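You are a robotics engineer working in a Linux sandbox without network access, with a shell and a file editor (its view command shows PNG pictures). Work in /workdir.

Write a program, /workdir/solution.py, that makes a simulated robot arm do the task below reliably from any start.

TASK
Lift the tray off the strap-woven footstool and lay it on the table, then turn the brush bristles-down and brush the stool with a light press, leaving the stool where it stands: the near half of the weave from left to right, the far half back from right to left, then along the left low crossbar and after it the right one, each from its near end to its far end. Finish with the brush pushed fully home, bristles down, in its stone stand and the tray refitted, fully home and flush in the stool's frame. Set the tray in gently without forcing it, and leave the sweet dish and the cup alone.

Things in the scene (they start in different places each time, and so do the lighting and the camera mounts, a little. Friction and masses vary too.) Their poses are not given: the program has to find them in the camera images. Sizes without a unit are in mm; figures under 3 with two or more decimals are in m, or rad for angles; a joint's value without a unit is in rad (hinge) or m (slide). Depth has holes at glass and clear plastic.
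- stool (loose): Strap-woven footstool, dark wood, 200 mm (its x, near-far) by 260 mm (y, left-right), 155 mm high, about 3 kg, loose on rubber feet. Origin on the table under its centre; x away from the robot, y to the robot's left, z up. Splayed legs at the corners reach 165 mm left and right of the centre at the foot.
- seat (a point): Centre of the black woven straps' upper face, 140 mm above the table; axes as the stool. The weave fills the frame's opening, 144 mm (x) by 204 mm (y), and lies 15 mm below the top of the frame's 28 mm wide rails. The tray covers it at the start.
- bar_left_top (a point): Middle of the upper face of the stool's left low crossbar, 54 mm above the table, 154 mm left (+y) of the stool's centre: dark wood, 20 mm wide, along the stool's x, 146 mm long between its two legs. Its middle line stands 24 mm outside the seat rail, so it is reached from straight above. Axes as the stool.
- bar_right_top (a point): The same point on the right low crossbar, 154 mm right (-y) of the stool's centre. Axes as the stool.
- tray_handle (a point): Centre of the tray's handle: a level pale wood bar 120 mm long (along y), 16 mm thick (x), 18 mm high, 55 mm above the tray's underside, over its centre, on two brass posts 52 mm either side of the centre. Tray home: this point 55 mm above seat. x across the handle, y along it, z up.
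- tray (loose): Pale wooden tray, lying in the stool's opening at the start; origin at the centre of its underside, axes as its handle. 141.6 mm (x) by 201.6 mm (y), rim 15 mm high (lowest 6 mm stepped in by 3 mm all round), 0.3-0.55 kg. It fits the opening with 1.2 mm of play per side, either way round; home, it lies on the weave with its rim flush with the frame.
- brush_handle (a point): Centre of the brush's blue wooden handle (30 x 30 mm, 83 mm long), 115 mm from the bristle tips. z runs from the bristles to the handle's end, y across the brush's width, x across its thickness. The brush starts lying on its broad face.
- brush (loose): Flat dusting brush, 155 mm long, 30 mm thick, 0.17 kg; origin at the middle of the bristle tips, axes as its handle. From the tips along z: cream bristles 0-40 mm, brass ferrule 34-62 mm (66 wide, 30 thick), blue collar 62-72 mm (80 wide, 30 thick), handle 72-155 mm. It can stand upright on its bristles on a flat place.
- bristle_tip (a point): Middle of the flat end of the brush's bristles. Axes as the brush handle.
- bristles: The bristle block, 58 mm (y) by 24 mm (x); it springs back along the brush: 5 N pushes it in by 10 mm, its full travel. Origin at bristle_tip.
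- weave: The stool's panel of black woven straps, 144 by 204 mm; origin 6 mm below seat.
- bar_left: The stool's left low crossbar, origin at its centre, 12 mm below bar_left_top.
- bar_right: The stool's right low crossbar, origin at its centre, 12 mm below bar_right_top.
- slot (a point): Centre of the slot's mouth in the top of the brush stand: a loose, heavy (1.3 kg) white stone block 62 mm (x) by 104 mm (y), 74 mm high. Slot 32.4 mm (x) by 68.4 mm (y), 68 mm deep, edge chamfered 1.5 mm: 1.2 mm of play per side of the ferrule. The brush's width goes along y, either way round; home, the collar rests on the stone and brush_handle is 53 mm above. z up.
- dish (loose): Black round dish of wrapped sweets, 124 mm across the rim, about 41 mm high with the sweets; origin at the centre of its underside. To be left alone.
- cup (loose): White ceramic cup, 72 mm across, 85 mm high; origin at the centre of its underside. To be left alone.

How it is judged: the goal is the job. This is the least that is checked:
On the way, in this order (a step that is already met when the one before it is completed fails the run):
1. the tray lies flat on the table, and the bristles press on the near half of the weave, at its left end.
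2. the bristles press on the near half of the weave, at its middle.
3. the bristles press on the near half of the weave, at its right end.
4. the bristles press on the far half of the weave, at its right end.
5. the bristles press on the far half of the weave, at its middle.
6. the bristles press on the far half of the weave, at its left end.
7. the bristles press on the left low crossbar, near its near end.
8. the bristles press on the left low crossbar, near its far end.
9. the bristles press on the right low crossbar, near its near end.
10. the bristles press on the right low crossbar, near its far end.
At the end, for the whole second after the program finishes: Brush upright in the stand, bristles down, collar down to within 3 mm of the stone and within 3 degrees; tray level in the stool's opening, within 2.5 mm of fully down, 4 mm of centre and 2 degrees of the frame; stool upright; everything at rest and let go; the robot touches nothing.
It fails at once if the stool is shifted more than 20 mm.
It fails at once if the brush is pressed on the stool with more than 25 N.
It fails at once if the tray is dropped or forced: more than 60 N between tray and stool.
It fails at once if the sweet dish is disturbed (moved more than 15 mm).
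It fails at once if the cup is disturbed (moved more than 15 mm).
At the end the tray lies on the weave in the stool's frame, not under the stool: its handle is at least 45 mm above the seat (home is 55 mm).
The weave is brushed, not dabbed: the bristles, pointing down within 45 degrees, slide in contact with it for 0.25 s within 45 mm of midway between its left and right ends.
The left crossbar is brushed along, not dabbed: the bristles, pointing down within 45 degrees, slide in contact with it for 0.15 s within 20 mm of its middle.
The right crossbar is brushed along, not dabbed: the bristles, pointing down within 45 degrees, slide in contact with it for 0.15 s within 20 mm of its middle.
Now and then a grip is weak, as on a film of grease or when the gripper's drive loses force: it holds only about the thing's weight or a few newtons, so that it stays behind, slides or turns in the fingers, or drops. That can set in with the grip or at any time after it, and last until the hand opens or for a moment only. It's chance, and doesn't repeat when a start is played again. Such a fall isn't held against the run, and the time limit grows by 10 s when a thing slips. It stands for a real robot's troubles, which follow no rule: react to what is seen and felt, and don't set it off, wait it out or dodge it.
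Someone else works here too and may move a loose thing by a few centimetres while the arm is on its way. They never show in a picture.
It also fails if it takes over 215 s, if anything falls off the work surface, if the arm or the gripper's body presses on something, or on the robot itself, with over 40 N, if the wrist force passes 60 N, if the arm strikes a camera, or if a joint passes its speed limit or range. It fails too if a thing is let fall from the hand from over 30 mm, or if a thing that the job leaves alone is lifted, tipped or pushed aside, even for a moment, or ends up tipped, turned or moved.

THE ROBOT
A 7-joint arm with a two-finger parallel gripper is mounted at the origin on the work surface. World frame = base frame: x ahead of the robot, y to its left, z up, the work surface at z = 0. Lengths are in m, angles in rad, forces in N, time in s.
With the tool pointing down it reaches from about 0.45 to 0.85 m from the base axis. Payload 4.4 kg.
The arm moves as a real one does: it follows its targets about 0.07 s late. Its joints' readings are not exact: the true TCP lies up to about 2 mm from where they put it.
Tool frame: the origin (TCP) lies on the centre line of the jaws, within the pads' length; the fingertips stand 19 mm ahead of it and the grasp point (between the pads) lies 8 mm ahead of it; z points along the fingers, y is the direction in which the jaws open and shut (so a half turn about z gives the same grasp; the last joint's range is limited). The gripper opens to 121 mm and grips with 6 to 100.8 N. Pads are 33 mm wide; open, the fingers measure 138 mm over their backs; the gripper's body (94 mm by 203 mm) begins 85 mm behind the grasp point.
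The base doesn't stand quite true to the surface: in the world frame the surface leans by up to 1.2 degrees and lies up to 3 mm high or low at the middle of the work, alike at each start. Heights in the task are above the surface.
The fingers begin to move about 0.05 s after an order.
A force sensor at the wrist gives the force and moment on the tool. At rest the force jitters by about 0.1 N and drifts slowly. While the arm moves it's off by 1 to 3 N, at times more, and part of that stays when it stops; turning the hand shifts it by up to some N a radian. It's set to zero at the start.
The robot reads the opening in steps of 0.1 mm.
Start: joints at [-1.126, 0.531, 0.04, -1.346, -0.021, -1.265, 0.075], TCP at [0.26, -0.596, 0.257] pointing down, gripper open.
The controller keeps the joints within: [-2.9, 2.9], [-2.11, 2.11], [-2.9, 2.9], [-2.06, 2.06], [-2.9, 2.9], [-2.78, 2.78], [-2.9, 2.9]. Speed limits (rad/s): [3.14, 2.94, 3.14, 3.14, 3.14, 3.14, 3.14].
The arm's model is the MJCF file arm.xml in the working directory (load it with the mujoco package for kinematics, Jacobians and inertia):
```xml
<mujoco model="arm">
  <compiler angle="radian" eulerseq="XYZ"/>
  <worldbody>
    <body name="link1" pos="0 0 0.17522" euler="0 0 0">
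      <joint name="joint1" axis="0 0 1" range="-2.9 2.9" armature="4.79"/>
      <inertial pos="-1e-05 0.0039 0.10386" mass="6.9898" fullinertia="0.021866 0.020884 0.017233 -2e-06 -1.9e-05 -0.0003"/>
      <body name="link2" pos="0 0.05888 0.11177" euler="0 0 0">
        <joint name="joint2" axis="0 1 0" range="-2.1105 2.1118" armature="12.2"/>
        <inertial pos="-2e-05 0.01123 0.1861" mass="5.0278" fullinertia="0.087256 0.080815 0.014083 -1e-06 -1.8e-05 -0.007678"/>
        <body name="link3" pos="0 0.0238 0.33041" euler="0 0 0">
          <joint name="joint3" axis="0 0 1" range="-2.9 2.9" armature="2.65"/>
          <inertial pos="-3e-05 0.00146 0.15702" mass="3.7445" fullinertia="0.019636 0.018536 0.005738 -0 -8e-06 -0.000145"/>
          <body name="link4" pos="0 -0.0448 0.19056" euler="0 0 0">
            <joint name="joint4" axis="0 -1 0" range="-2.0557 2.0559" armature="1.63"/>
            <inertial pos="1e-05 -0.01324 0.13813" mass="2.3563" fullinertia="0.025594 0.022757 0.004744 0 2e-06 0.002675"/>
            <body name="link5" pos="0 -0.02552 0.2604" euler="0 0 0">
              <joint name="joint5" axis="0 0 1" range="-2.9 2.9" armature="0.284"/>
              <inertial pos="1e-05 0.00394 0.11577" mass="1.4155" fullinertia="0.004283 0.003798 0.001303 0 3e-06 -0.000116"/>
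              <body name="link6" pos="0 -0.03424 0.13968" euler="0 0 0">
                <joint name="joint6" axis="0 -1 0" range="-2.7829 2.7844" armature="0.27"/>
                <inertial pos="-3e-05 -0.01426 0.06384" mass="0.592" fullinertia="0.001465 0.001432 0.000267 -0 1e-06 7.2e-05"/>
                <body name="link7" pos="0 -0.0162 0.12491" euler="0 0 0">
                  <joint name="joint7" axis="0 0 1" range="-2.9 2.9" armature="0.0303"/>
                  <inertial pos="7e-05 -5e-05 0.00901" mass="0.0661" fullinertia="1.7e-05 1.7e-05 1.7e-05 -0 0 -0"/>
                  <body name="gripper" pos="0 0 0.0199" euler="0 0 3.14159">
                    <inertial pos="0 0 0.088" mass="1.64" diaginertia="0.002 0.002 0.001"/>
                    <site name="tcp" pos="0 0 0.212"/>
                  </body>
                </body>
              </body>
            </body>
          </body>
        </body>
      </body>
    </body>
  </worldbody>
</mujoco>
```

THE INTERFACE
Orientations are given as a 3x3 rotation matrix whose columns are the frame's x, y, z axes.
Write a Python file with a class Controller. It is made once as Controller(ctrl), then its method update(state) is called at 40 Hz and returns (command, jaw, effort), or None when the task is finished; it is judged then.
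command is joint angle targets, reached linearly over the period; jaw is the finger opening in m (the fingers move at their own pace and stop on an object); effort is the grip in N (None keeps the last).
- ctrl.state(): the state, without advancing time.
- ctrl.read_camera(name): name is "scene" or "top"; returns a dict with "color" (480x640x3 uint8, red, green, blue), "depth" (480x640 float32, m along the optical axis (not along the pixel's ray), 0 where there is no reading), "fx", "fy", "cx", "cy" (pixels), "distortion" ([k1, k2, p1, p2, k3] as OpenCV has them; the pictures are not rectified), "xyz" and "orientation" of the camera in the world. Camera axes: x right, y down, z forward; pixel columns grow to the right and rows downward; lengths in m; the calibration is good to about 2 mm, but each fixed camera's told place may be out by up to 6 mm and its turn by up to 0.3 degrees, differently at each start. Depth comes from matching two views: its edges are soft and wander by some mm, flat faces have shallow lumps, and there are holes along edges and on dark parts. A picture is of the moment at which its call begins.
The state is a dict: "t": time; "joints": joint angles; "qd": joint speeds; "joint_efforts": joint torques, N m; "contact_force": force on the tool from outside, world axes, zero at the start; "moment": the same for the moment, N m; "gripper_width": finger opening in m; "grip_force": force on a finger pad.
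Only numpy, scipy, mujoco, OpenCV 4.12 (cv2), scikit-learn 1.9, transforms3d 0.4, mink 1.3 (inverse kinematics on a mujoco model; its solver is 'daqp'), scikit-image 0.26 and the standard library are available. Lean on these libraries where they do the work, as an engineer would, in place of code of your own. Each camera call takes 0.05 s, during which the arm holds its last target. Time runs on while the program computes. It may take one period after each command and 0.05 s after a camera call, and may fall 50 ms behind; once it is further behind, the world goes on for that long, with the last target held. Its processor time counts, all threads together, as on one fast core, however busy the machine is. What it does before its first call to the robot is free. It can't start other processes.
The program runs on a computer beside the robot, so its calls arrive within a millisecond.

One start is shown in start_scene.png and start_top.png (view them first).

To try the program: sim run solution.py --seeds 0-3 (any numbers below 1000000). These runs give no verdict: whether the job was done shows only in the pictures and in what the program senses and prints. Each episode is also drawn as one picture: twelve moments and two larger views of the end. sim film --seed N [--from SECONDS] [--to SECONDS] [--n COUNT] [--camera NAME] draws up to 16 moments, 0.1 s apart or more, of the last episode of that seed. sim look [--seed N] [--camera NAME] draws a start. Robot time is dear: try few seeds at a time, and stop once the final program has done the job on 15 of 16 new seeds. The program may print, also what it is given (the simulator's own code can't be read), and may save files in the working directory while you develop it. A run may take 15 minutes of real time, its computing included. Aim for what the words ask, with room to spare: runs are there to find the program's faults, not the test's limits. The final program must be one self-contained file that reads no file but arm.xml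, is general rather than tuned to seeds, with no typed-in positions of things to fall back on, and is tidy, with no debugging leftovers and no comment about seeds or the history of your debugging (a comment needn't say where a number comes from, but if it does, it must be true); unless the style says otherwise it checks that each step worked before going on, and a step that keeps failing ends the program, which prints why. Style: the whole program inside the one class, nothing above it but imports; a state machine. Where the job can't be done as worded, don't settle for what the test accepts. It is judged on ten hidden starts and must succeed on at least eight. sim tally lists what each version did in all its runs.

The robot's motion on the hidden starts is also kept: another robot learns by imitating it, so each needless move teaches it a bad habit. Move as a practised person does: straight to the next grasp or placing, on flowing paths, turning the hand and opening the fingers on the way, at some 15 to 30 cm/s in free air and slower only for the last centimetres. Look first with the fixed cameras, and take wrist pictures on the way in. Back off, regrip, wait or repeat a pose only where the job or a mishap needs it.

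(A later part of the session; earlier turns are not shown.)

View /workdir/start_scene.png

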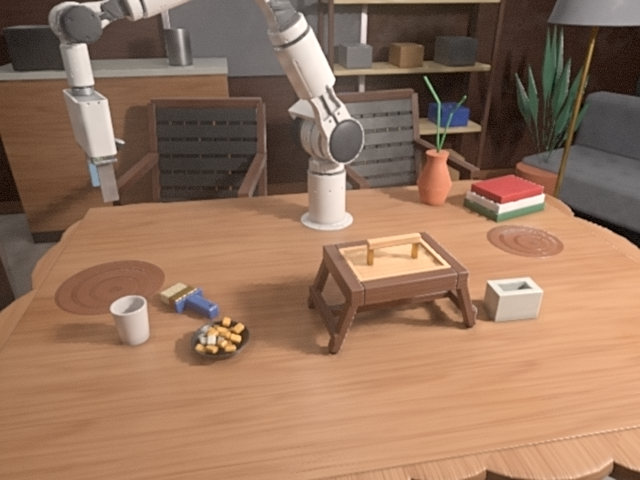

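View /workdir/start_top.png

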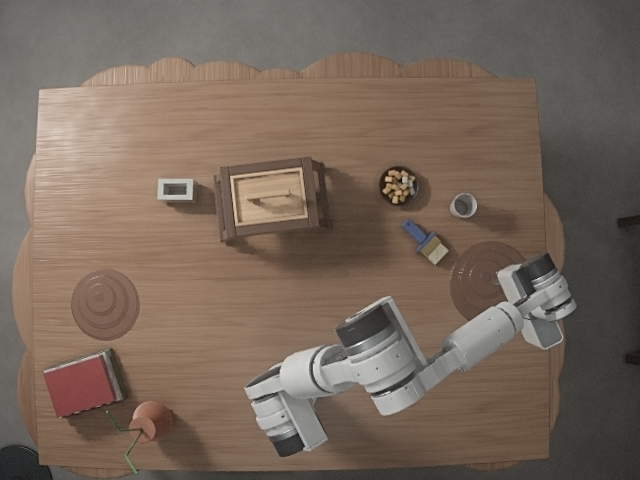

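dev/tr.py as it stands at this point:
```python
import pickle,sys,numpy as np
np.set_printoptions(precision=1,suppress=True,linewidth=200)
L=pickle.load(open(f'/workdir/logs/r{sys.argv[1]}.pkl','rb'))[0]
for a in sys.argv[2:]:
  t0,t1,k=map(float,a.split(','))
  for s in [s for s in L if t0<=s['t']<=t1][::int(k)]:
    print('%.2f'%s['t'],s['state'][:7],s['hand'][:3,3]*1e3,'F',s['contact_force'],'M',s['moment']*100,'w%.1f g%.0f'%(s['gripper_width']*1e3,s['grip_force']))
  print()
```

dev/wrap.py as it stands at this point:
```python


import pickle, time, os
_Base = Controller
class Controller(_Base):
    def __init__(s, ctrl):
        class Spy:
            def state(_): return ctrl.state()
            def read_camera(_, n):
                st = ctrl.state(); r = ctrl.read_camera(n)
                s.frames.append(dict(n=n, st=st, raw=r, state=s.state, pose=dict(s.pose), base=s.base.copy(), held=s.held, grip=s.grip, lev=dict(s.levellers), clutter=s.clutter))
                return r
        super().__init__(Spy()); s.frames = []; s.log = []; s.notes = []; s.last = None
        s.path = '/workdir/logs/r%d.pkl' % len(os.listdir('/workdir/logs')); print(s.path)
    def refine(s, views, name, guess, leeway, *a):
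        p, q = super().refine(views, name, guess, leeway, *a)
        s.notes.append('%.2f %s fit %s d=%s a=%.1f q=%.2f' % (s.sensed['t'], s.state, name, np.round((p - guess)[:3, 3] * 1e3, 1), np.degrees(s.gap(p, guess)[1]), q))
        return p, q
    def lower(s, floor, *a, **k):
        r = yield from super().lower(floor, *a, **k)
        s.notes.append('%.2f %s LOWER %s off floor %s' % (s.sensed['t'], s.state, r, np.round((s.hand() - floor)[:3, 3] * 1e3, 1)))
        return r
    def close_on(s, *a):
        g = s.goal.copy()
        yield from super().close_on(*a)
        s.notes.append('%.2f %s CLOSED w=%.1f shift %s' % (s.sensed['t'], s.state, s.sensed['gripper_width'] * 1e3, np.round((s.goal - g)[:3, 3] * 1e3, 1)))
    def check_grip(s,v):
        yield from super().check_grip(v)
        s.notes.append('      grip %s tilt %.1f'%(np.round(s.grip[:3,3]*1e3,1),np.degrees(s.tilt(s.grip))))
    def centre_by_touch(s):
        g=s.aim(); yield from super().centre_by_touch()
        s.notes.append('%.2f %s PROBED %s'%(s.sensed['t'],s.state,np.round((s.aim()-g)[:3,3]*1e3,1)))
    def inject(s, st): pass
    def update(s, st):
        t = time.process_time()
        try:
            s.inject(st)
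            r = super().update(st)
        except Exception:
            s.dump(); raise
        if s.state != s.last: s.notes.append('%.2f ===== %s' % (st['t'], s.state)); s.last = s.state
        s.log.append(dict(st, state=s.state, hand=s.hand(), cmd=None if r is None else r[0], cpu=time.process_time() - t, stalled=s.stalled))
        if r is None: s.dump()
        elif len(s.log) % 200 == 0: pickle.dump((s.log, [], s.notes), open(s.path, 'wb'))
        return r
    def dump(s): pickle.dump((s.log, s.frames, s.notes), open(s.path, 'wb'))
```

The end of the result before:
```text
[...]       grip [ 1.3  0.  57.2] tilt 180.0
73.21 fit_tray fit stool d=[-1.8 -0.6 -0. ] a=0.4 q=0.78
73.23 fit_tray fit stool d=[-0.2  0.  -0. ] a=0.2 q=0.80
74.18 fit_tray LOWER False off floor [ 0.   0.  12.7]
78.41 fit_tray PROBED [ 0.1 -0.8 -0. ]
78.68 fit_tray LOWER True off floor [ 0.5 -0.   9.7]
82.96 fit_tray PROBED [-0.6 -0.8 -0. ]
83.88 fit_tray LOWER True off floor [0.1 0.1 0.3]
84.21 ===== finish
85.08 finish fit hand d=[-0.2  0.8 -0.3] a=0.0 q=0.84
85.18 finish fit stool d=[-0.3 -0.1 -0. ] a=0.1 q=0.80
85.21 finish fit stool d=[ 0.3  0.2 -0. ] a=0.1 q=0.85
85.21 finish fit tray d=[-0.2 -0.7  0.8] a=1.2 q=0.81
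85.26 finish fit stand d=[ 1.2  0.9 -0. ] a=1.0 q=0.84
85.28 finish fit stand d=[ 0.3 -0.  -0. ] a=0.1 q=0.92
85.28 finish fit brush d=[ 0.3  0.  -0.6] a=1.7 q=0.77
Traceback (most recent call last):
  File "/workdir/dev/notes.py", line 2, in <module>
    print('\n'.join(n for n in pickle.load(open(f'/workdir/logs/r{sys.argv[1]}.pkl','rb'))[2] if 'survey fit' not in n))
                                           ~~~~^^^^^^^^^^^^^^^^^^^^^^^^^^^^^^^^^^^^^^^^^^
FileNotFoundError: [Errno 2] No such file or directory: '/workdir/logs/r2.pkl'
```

```bash
cd /workdir/dev; sed -i "s#'/workdir/logs/r%d.pkl' % len(os.listdir('/workdir/logs'))#'/workdir/logs/r%d.pkl' % (time.time_ns() // 1000 % 100000 + int.from_bytes(os.urandom(1)) * 100000)#" wrap.py; python tr.py 1 4.9,5.8,1 53.6,62.6,3
```

```text
4.90 take_tr [547.6  45.8 196.6] F [-0.1  0.2  0.4] M [-0.3 -1.8 -0.9] w29.9 g0
4.92 take_tr [547.6  45.8 196.6] F [-0.1  0.2  0.2] M [-1.4 -1.2 -0.1] w28.8 g0
4.95 take_tr [547.6  45.8 196.6] F [-0.1  0.   0.2] M [-1.  -2.4 -0.1] w27.6 g0
4.97 take_tr [547.6  45.8 196.6] F [-0.1  0.   0.3] M [-0.4 -1.3 -0.9] w26.5 g0
5.00 take_tr [547.6  45.7 196.6] F [-0.2  0.   0.3] M [-0.5 -1.3 -0.6] w25.5 g0
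5.03 take_tr [547.6  45.7 196.6] F [-0.1  0.1  0.2] M [-1.  -1.5 -0.5] w24.5 g0
5.05 take_tr [547.6  45.7 196.6] F [-0.2  0.2  0.3] M [-0.  -2.1 -0.4] w23.4 g0
5.08 take_tr [547.6  45.7 196.7] F [-0.2  0.2  0.2] M [-1.1 -2.3 -0.5] w22.4 g0
5.10 take_tr [547.5  45.7 196.7] F [-1.9 -0.  -0.5] M [-7.5 32.2  1.8] w21.4 g1
5.12 take_tr [547.6  45.7 196.7] F [-0.3 -0.  -0.1] M [-3.9 11.8  1.7] w20.4 g0
5.15 take_tr [547.5  45.7 196.7] F [-2.  -0.7 -0.2] M [-18.9  41.5   3.3] w19.5 g1
5.17 take_tr [547.5  45.7 196.7] F [0.2 0.1 0.5] M [-0.  -4.8 -0.1] w20.2 g0
5.20 take_tr [547.3  45.7 196.8] F [0.7 0.4 0.5] M [ 1.4 -9.6 -0. ] w20.7 g0
5.22 take_tr [547.   45.6 196.8] F [0.8 0.7 0.5] M [-1.  -8.2  0.1] w21.0 g0
5.25 take_tr [546.4  45.5 196.8] F [ 0.1  0.8 -0.7] M [ 1.3 -3.3 -0.1] w21.2 g0
5.28 take_tr [545.8  45.4 196.8] F [ 0.  -0.1 -0.2] M [-1.3 -0.9  0.5] w21.3 g0
5.30 take_tr [545.2  45.3 196.9] F [-0.7 -0.2  0.2] M [-0.8  2.5 -0.1] w21.3 g0
5.33 take_tr [544.8  45.3 197.1] F [-1.  -0.   0.4] M [-2.6  3.2 -0.1] w21.4 g0
5.35 take_tr [544.7  45.3 197.2] F [-0.6 -0.1  0.3] M [-0.9  1.8 -0.3] w21.4 g0
5.38 take_tr [544.7  45.3 197.3] F [-0.4  0.  -0.1] M [-1.6  0.4 -0.3] w21.0 g0
5.40 take_tr [544.7  45.3 197.4] F [-0.1 -0.   0.3] M [-0.6 -2.7 -0. ] w20.3 g0
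5.42 take_tr [544.8  45.3 197.4] F [-0.   0.1 -0.1] M [-1.  -2.  -0.1] w19.6 g0
5.45 take_tr [544.8  45.3 197.4] F [-0.1  0.   0.3] M [-0.6 -4.3  0.5] w18.8 g0
5.47 take_tr [544.9  45.3 197.4] F [ 0.9  0.4 -0.4] M [  5.9 -32.7   1.8] w17.8 g1
5.50 take_tr [545.   45.3 197.4] F [ 1.4  0.1 -0.2] M [  4.6 -32.7   1.1] w16.8 g1
5.53 take_tr [545.   45.3 197.4] F [-0.3 -0.1  1.5] M [-1.8  7.1 26. ] w15.9 g18
5.55 take_tr [548.3  44.1 199.2] F [-1.5  0.   1.9] M [-5.6 41.9 -2.2] w15.7 g70
5.58 take_tr [548.3  44.1 199.2] F [-1.3  0.3  1.6] M [ 1.1 35.2 -3. ] w15.7 g70
5.60 take_tr [548.3  44.1 199.2] F [-1.2  0.5  1.6] M [ 1.9 31.4 -2. ] w15.7 g70
5.62 take_tr [548.3  44.1 199.2] F [-1.1  0.5  1.7] M [ 2.  30.8 -1.9] w15.7 g70
5.65 take_tr [548.3  44.1 199.2] F [-0.2  0.5  0.8] M [ 3.8  7.7 -1.6] w15.7 g70
5.67 take_tr [548.3  44.1 199.2] F [ 1.2  0.5 -2.1] M [ -0.1 -20.   -1.2] w15.7 g70
5.70 take_tr [548.   44.1 199.3] F [ 0.2  0.  -6.1] M [ -0.4 -14.1  -0.1] w15.7 g70
5.72 take_tr [547.6  44.  199.6] F [ 0.4  0.4 -7.2] M [ 12.2 -40.1  18.4] w15.7 g70
5.75 take_tr [547.5  44.1 200.4] F [ 2.   2.1 -7.6] M [ 26.8 -71.9  27.6] w15.7 g70
5.78 take_tr [547.6  44.1 201.8] F [ 2.1  1.  -7.4] M [ 18.9 -70.7  21.8] w15.7 g70
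5.80 take_tr [547.6  44.1 203.6] F [ 2.3  0.5 -7.2] M [ 18.  -63.9  20.5] w15.7 g70

53.61 fit_tra [547.5  46.7 211.4] F [-0.2 -0.  -4.5] M [ 0.1 -1.2 -0.2] w15.7 g70
53.68 fit_tra [547.5  46.8 210.3] F [ 0.2  0.2 -4.5] M [-0.2 -1.6 -0.5] w15.7 g70
53.76 fit_tra [547.5  46.9 209.1] F [-1.1  0.3 -4.7] M [-1.8 -1.3 -1. ] w15.7 g70
53.83 fit_tra [547.4  46.9 208.3] F [-0.2 -0.2 -5. ] M [-1.3 -1.9 -0.3] w15.7 g70
53.91 fit_tra [547.4  47.  208. ] F [-0.5 -0.3 -4.5] M [-0.3 -0.4 -0.8] w15.7 g70
53.98 fit_tra [547.4  47.  208. ] F [-0.4 -0.2 -4.4] M [-0.4 -1.8 -0.7] w15.7 g70
54.06 fit_tra [547.4  47.  208. ] F [-0.4 -0.4 -4.5] M [-1.2 -1.1 -0.3] w15.7 g70
54.13 fit_tra [547.4  46.9 208. ] F [-0.4 -0.2 -4.5] M [-0.4 -1.4 -0.7] w15.7 g70
54.21 fit_tra [547.4  46.9 208. ] F [-0.3 -0.2 -4.4] M [-0.5 -1.4 -0.1] w15.7 g70
54.28 fit_tra [547.4  46.9 208. ] F [-0.4 -0.2 -4.6] M [-1.1 -1.7 -0.2] w15.7 g70
54.36 fit_tra [547.4  46.8 208. ] F [-0.1 -0.1 -4.7] M [ 2.9 -1.  -0.2] w15.7 g70
54.43 fit_tra [547.5  46.2 208. ] F [-0.2 -0.2 -4.4] M [ 1.1 -1.  -0.8] w15.7 g70
54.51 fit_tra [547.6  45.2 208. ] F [-0.3 -0.  -4.3] M [-0.2 -2.3 -0.6] w15.7 g70
54.58 fit_tra [547.7  44.1 208. ] F [-0.6 -0.5 -4.7] M [-0.4 -0.2 -0.2] w15.7 g70
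54.66 fit_tra [548.1  43.1 208. ] F [-0.3 -0.3 -4.8] M [-0.3 -1.8  0.6] w15.7 g70
54.73 fit_tra [548.4  42.4 208. ] F [-1.7  3.2 -4.1] M [99.9 42.8 18.3] w15.7 g70
54.81 fit_tra [548.5  42.5 208. ] F [-1.3  2.9 -4.5] M [83.5 32.2 14.9] w15.7 g70
54.88 fit_tra [548.5  42.8 208. ] F [-0.2  0.1 -5.3] M [8.  1.4 2.4] w15.7 g70
54.96 fit_tra [548.5  43.9 208. ] F [-0.2 -0.4 -5.2] M [-4.7 -2.3 -0.3] w15.7 g70
55.03 fit_tra [548.3  45.6 208. ] F [ 0.1  0.8 -4.5] M [ 7.5 -2.1  0.3] w15.7 g70
55.11 fit_tra [548.3  46.2 208. ] F [-0.2  0.2 -4.8] M [ 3.1 -4.  -0.5] w15.7 g70
55.18 fit_tra [548.1  46.3 208.1] F [-0.3  0.2 -4.9] M [ 0.2 -1.3 -0.7] w15.7 g70
55.26 fit_tra [548.   46.3 208.1] F [-0.2  0.4 -4.9] M [-0.  -1.8 -0.6] w15.7 g70
55.33 fit_tra [547.8  46.3 208.1] F [ 0.3  0.  -4.7] M [-2.9 -2.8 -0. ] w15.7 g70
55.41 fit_tra [547.5  46.9 208.1] F [-0.3 -0.3 -4.3] M [-2.3 -1.1  0.3] w15.7 g70
55.48 fit_tra [547.3  47.8 208.2] F [-0.   0.1 -5. ] M [ 0.9 -1.1 -0.4] w15.7 g70
55.56 fit_tra [547.   48.7 208.2] F [-0.   0.5 -4.5] M [ 0.5 -1.6 -0.4] w15.7 g70
55.63 fit_tra [546.8  49.6 208.2] F [ 0.8 -1.7 -4.7] M [-60.6 -26.7  13.1] w15.7 g70
55.71 fit_tra [546.8  49.8 208.4] F [ 1.  -3.1 -4.4] M [-93.4 -28.3  22.4] w15.7 g70
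55.78 fit_tra [546.7  49.6 208.4] F [ 0.  -1.  -4.7] M [-36.6  -8.2  11.4] w15.7 g70
55.86 fit_tra [546.8  49.  208.3] F [-0.3  0.5 -4.6] M [6.5 0.6 0.3] w15.7 g70
55.93 fit_tra [546.9  47.3 208.3] F [-0.3  0.5 -5.3] M [-4.6 -2.5  0.4] w15.7 g70
56.01 fit_tra [547.   46.4 208.3] F [-0.2 -0.2 -4.7] M [-5.  -1.7  0.1] w15.7 g70
56.08 fit_tra [547.1  46.2 208.2] F [-0.1  0.2 -4.7] M [-0.6 -1.1 -0.1] w15.7 g70
56.16 fit_tra [547.3  46.2 208.2] F [-0.1  0.4 -4.7] M [-0.2 -1.8  0.2] w15.7 g70
56.23 fit_tra [547.3  46.1 208.2] F [-0.1  0.2 -4.6] M [-1.3  0.7 -0.5] w15.7 g70
56.31 fit_tra [547.3  46.  208.2] F [-0.   0.3 -4.7] M [-0.9 -7.  -0.4] w15.7 g70
56.38 fit_tra [546.6  45.8 207.9] F [-0.1  0.2 -4.6] M [-0.7 -3.5  0.2] w15.7 g70
56.46 fit_tra [545.5  45.7 207.9] F [ 0.1 -0.4 -4.9] M [-0.  -1.2  0.8] w15.7 g70
56.53 fit_tra [544.6  45.5 208. ] F [ 0.5 -0.  -5.2] M [  9.7 -23.2   9.1] w15.7 g70
56.61 fit_tra [544.3  45.5 208.2] F [ 2.1  0.3 -5.3] M [ 23.7 -56.5  17. ] w15.7 g70
56.68 fit_tra [543.9  45.5 208.4] F [ 3.2  0.9 -5.7] M [ 36.2 -98.6  31.4] w15.7 g70
56.76 fit_tra [543.9  45.5 208.6] F [ 3.   1.2 -5.9] M [ 37.1 -94.4  31.7] w15.7 g70
56.83 fit_tra [544.3  45.5 208.6] F [ 0.5  0.2 -4.7] M [  6.2 -24.9   8.8] w15.7 g70
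56.91 fit_tra [545.4  45.7 208.3] F [-0.2 -0.1 -4.2] M [-1.4  5.1 -0.1] w15.7 g70
56.98 fit_tra [547.2  46.  208. ] F [ 0.2 -0.4 -4.5] M [  1.  -10.7  -0.1] w15.7 g70
57.06 fit_tra [547.7  46.1 207.7] F [ 0.1  0.1 -4.8] M [ 0.7 -5.7 -0.8] w15.7 g70
57.13 fit_tra [547.6  46.  207.7] F [-0.4  0.1 -5. ] M [-0.4  0.5 -0.6] w15.7 g70
57.21 fit_tra [547.6  46.  207.7] F [-0.5  0.3 -4.9] M [-0.1 -2.1 -0.8] w15.7 g70
57.28 fit_tra [547.9  46.1 207.9] F [-0.5  0.6 -5.6] M [ 0.3  3.2 -0.1] w15.7 g70
57.36 fit_tra [548.7  46.2 208.3] F [-0.1  0.5 -4.7] M [-0.6 -0.3 -0.4] w15.7 g70
57.43 fit_tra [549.8  46.4 208.5] F [-0.2  0.6 -4.5] M [-0.2 -3.   0.6] w15.7 g70
57.51 fit_tra [550.7  46.5 208.4] F [-0.8  0.1 -4.2] M [-3.6 14.2  7.2] w15.7 g70
57.58 fit_tra [550.9  46.5 208.1] F [-2.6 -0.1 -4.2] M [-9.9 54.  19. ] w15.7 g70
57.66 fit_tra [551.2  46.5 207.9] F [-3.3 -0.7 -3.6] M [-15.6  88.5  33.2] w15.7 g70
57.73 fit_tra [551.   46.5 207.8] F [-1.6  0.7 -4.1] M [-3.4 47.3 19.9] w15.7 g70
57.81 fit_tra [550.5  46.5 207.8] F [ 1.   0.5 -4.6] M [  1.6 -10.3   0.2] w15.7 g70
57.88 fit_tra [548.9  46.2 208.1] F [-0.4  0.3 -4.6] M [-1.3  2.6 -0.2] w15.7 g70
57.96 fit_tra [547.8  46.1 208.4] F [-1.   0.2 -4.2] M [-5.2  5.9 -0.8] w15.7 g70
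58.03 fit_tra [547.9  46.3 208.4] F [-0.6  0.1 -4.2] M [-2.  -0.9 -0.9] w15.7 g70
58.11 fit_tra [548.   46.8 207.8] F [-0.6  0.  -4.2] M [ 1.7 -1.6 -0.1] w15.7 g70
58.18 fit_tra [548.   47.  206.8] F [-1.  -1.2  0.7] M [11.  16.6  2.8] w15.7 g70
58.26 fit_tra [548.   46.8 206.1] F [-1.6 -1.2  5.3] M [52.4 49.5 11.1] w15.7 g70
58.33 fit_tra [548.   46.7 206. ] F [-0.9 -0.4  0.8] M [31.5 75.5  9.2] w15.7 g70
58.41 fit_tra [547.7  46.7 205.9] F [ 0.2 -0.7 -4.6] M [-32.1  -0.6  15.6] w15.7 g70
58.48 fit_tra [547.4  46.7 206.3] F [-0.4 -1.4 -5.2] M [-38.5 -12.3   9.2] w15.7 g70
58.56 fit_tra [547.5  46.7 207.2] F [-0.  -0.7 -4.4] M [-21.7  -4.8   4.4] w15.7 g70
58.63 fit_tra [547.7  46.7 207.7] F [ 0.  -0.5 -4.5] M [-2.6 -1.6 -0.8] w15.7 g70
58.71 fit_tra [547.8  46.8 208. ] F [ 0.1 -0.1 -4.8] M [ 0.2 -1.6  0.3] w15.7 g70
58.78 fit_tra [547.8  46.8 208.1] F [-0.1  0.2 -4.8] M [ 1.2 -1.1  0.5] w15.7 g70
58.86 fit_tra [547.9  46.8 208.2] F [ 0.2  0.1 -5.2] M [-0.2  0.4 -0.2] w15.7 g70
58.93 fit_tra [548.1  46.5 208.4] F [-0.1  0.5 -5. ] M [ 3.6 -0.4  0.9] w15.7 g70
59.01 fit_tra [548.3  45.6 208.5] F [-0.3 -0.  -5.3] M [ 1.  -1.1  0.4] w15.7 g70
59.08 fit_tra [548.6  44.6 208.7] F [-0.5 -0.3 -5.1] M [-0.3 -0.7 -0.9] w15.7 g70
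59.16 fit_tra [548.8  43.6 208.8] F [ 0.2  0.3 -4.8] M [ 0.  -1.2 -1.1] w15.7 g70
59.23 fit_tra [549.   42.7 208.9] F [-1.9  2.3 -4.5] M [66.7 23.6 12.1] w15.7 g70
59.31 fit_tra [549.   42.5 208.9] F [-1.5  4.2 -3.8] M [118.1  30.7  25.1] w15.7 g70
59.38 fit_tra [549.   42.6 208.9] F [-0.4  1.5 -4.7] M [57.1 -7.  18.5] w15.7 g70
59.46 fit_tra [549.   43.3 209. ] F [-0.  -0.9 -4.7] M [-7.8 -2.2  0.4] w15.7 g70
59.53 fit_tra [548.8  44.9 209. ] F [ 0.2  0.4 -4.7] M [ 5.9 -1.9  0.2] w15.7 g70
59.61 fit_tra [548.4  45.8 208.8] F [ 0.   0.4 -4.8] M [ 3.8 -0.2  0.2] w15.7 g70
59.68 fit_tra [548.2  46.  208.7] F [-0.2  0.3 -4.9] M [ 0.2 -0.3 -0.4] w15.7 g70
59.76 fit_tra [548.2  46.  208.6] F [-0.1 -0.  -5. ] M [-0.7 -1.4 -0.3] w15.7 g70
59.83 fit_tra [548.2  46.1 208.5] F [-0.1 -0.  -5. ] M [-2.3 -1.5 -0.1] w15.7 g70
59.91 fit_tra [548.   46.7 208.4] F [ 0.2 -0.3 -4.9] M [-1.8 -1.9 -0.2] w15.7 g70
59.98 fit_tra [547.8  47.6 208.3] F [-0.  -0.5 -5.2] M [ 0.  -1.   0.7] w15.7 g70
60.06 fit_tra [547.6  48.6 208.2] F [-0.4 -0.6 -5. ] M [ 0.3 -0.9 -0.8] w15.7 g70
60.13 fit_tra [547.4  49.5 208.2] F [-0.8 -0.1 -5.2] M [ 0.3 -0.5 -1. ] w15.7 g70
60.21 fit_tra [547.4  50.  208.4] F [ 0.4 -3.6 -4.5] M [-92.1 -22.6  23.2] w15.7 g70
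60.28 fit_tra [547.4  50.1 208.6] F [-0.3 -3.2 -5. ] M [-87.4 -12.2  22.5] w15.7 g70
60.36 fit_tra [547.4  49.6 208.5] F [-0.   0.4 -4.9] M [ 7.2  0.5 -1. ] w15.7 g70
60.43 fit_tra [547.5  48.3 208.5] F [-0.6 -0.5 -5.6] M [-2.3 -0.7 -0.3] w15.7 g70
60.51 fit_tra [547.6  47.  208.5] F [-0.6 -1.  -5.1] M [-7.1 -1.7 -0.6] w15.7 g70
60.58 fit_tra [547.8  46.7 208.6] F [-0.7 -0.4 -4.9] M [-1.1 -0.9  0.6] w15.7 g70
60.66 fit_tra [548.   46.7 208.6] F [-0.4  0.1 -4.8] M [-0.7 -0.5  0. ] w15.7 g70
60.73 fit_tra [548.1  46.6 208.6] F [-0.3 -0.  -4.9] M [ 0.4 -2.1 -0.1] w15.7 g70
60.81 fit_tra [548.1  46.5 208.6] F [-0.4 -0.3 -4.6] M [ 0.6 -0.6 -0.2] w15.7 g70
60.88 fit_tra [547.4  46.3 208.4] F [-0.5 -0.  -4.7] M [ 0.6 -5.3 -0. ] w15.7 g70
60.96 fit_tra [546.1  46.  208.2] F [-0.2  0.2 -4.8] M [-0.9  1.3 -0.6] w15.7 g70
61.03 fit_tra [545.2  45.8 208.2] F [-0.5  0.2 -4.9] M [-0.1 -0.7  0.2] w15.7 g70
61.11 fit_tra [544.4  45.6 208.4] F [ 0.1  0.7 -4.6] M [  9.3 -22.1   7.5] w15.7 g70
61.18 fit_tra [544.1  45.5 208.6] F [ 1.4  1.3 -4.8] M [ 30.  -55.6  14.8] w15.7 g70
61.26 fit_tra [543.8  45.5 208.8] F [ 2.5  1.3 -5.2] M [ 46.7 -88.8  26.9] w15.7 g70
61.33 fit_tra [544.   45.5 208.9] F [ 1.6 -0.1 -5.2] M [ 16.7 -56.2  17.8] w15.7 g70
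61.41 fit_tra [544.6  45.5 208.9] F [-0.9  0.1 -4.8] M [-3.9  5.8 -1.2] w15.7 g70
61.48 fit_tra [546.1  45.8 208.6] F [-0.3 -0.2 -5.3] M [-0.2 -0.7 -0.5] w15.7 g70
61.56 fit_tra [547.6  46.  208.3] F [ 0.6 -0.4 -5.1] M [  1. -10.   0.] w15.7 g70
61.63 fit_tra [547.7  46.  208.1] F [-0.5 -0.3 -4.8] M [-0.9 -0.8 -0.1] w15.7 g70
61.71 fit_tra [547.6  46.  208.1] F [-0.1 -0.1 -4.5] M [-0.6 -1.6 -0.1] w15.7 g70
61.78 fit_tra [547.7  46.  208.1] F [-0.3 -0.2 -4.5] M [-0.6  1.7 -0.3] w15.7 g70
61.86 fit_tra [548.1  46.  208.4] F [-0.7 -0.2 -4.1] M [-1.6  2.9 -0.5] w15.7 g70
61.93 fit_tra [549.1  46.2 208.8] F [-0.3  0.6 -4.5] M [ 0.2 -0.4 -0.3] w15.7 g70
62.01 fit_tra [550.1  46.3 208.8] F [ 0.  -0.3 -4.4] M [-0.7 -2.1 -0.1] w15.7 g70
62.08 fit_tra [550.8  46.4 208.6] F [-1.7 -0.7 -3.9] M [-5.8 33.2 12.1] w15.7 g70
62.16 fit_tra [551.   46.4 208.4] F [-2.6 -0.7 -4. ] M [-12.7  69.1  23.4] w15.7 g70
62.23 fit_tra [551.3  46.4 208.2] F [-3.9 -1.2 -3.9] M [-21.5 105.   37.7] w15.7 g70
62.31 fit_tra [551.1  46.4 208.1] F [-2.6 -0.  -4.3] M [-1.9 63.  22.1] w15.7 g70
62.38 fit_tra [550.6  46.4 208.1] F [ 0.6 -0.1 -5.2] M [ 1.3 -7.8 -1.4] w15.7 g70
62.46 fit_tra [549.1  46.1 208.5] F [-0.3  0.2 -5.3] M [-1.6  1.6 -0.9] w15.7 g70
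62.53 fit_tra [547.9  46.  208.9] F [-0.7  0.  -4.3] M [-1.4  7.3 -0.7] w15.7 g70
```

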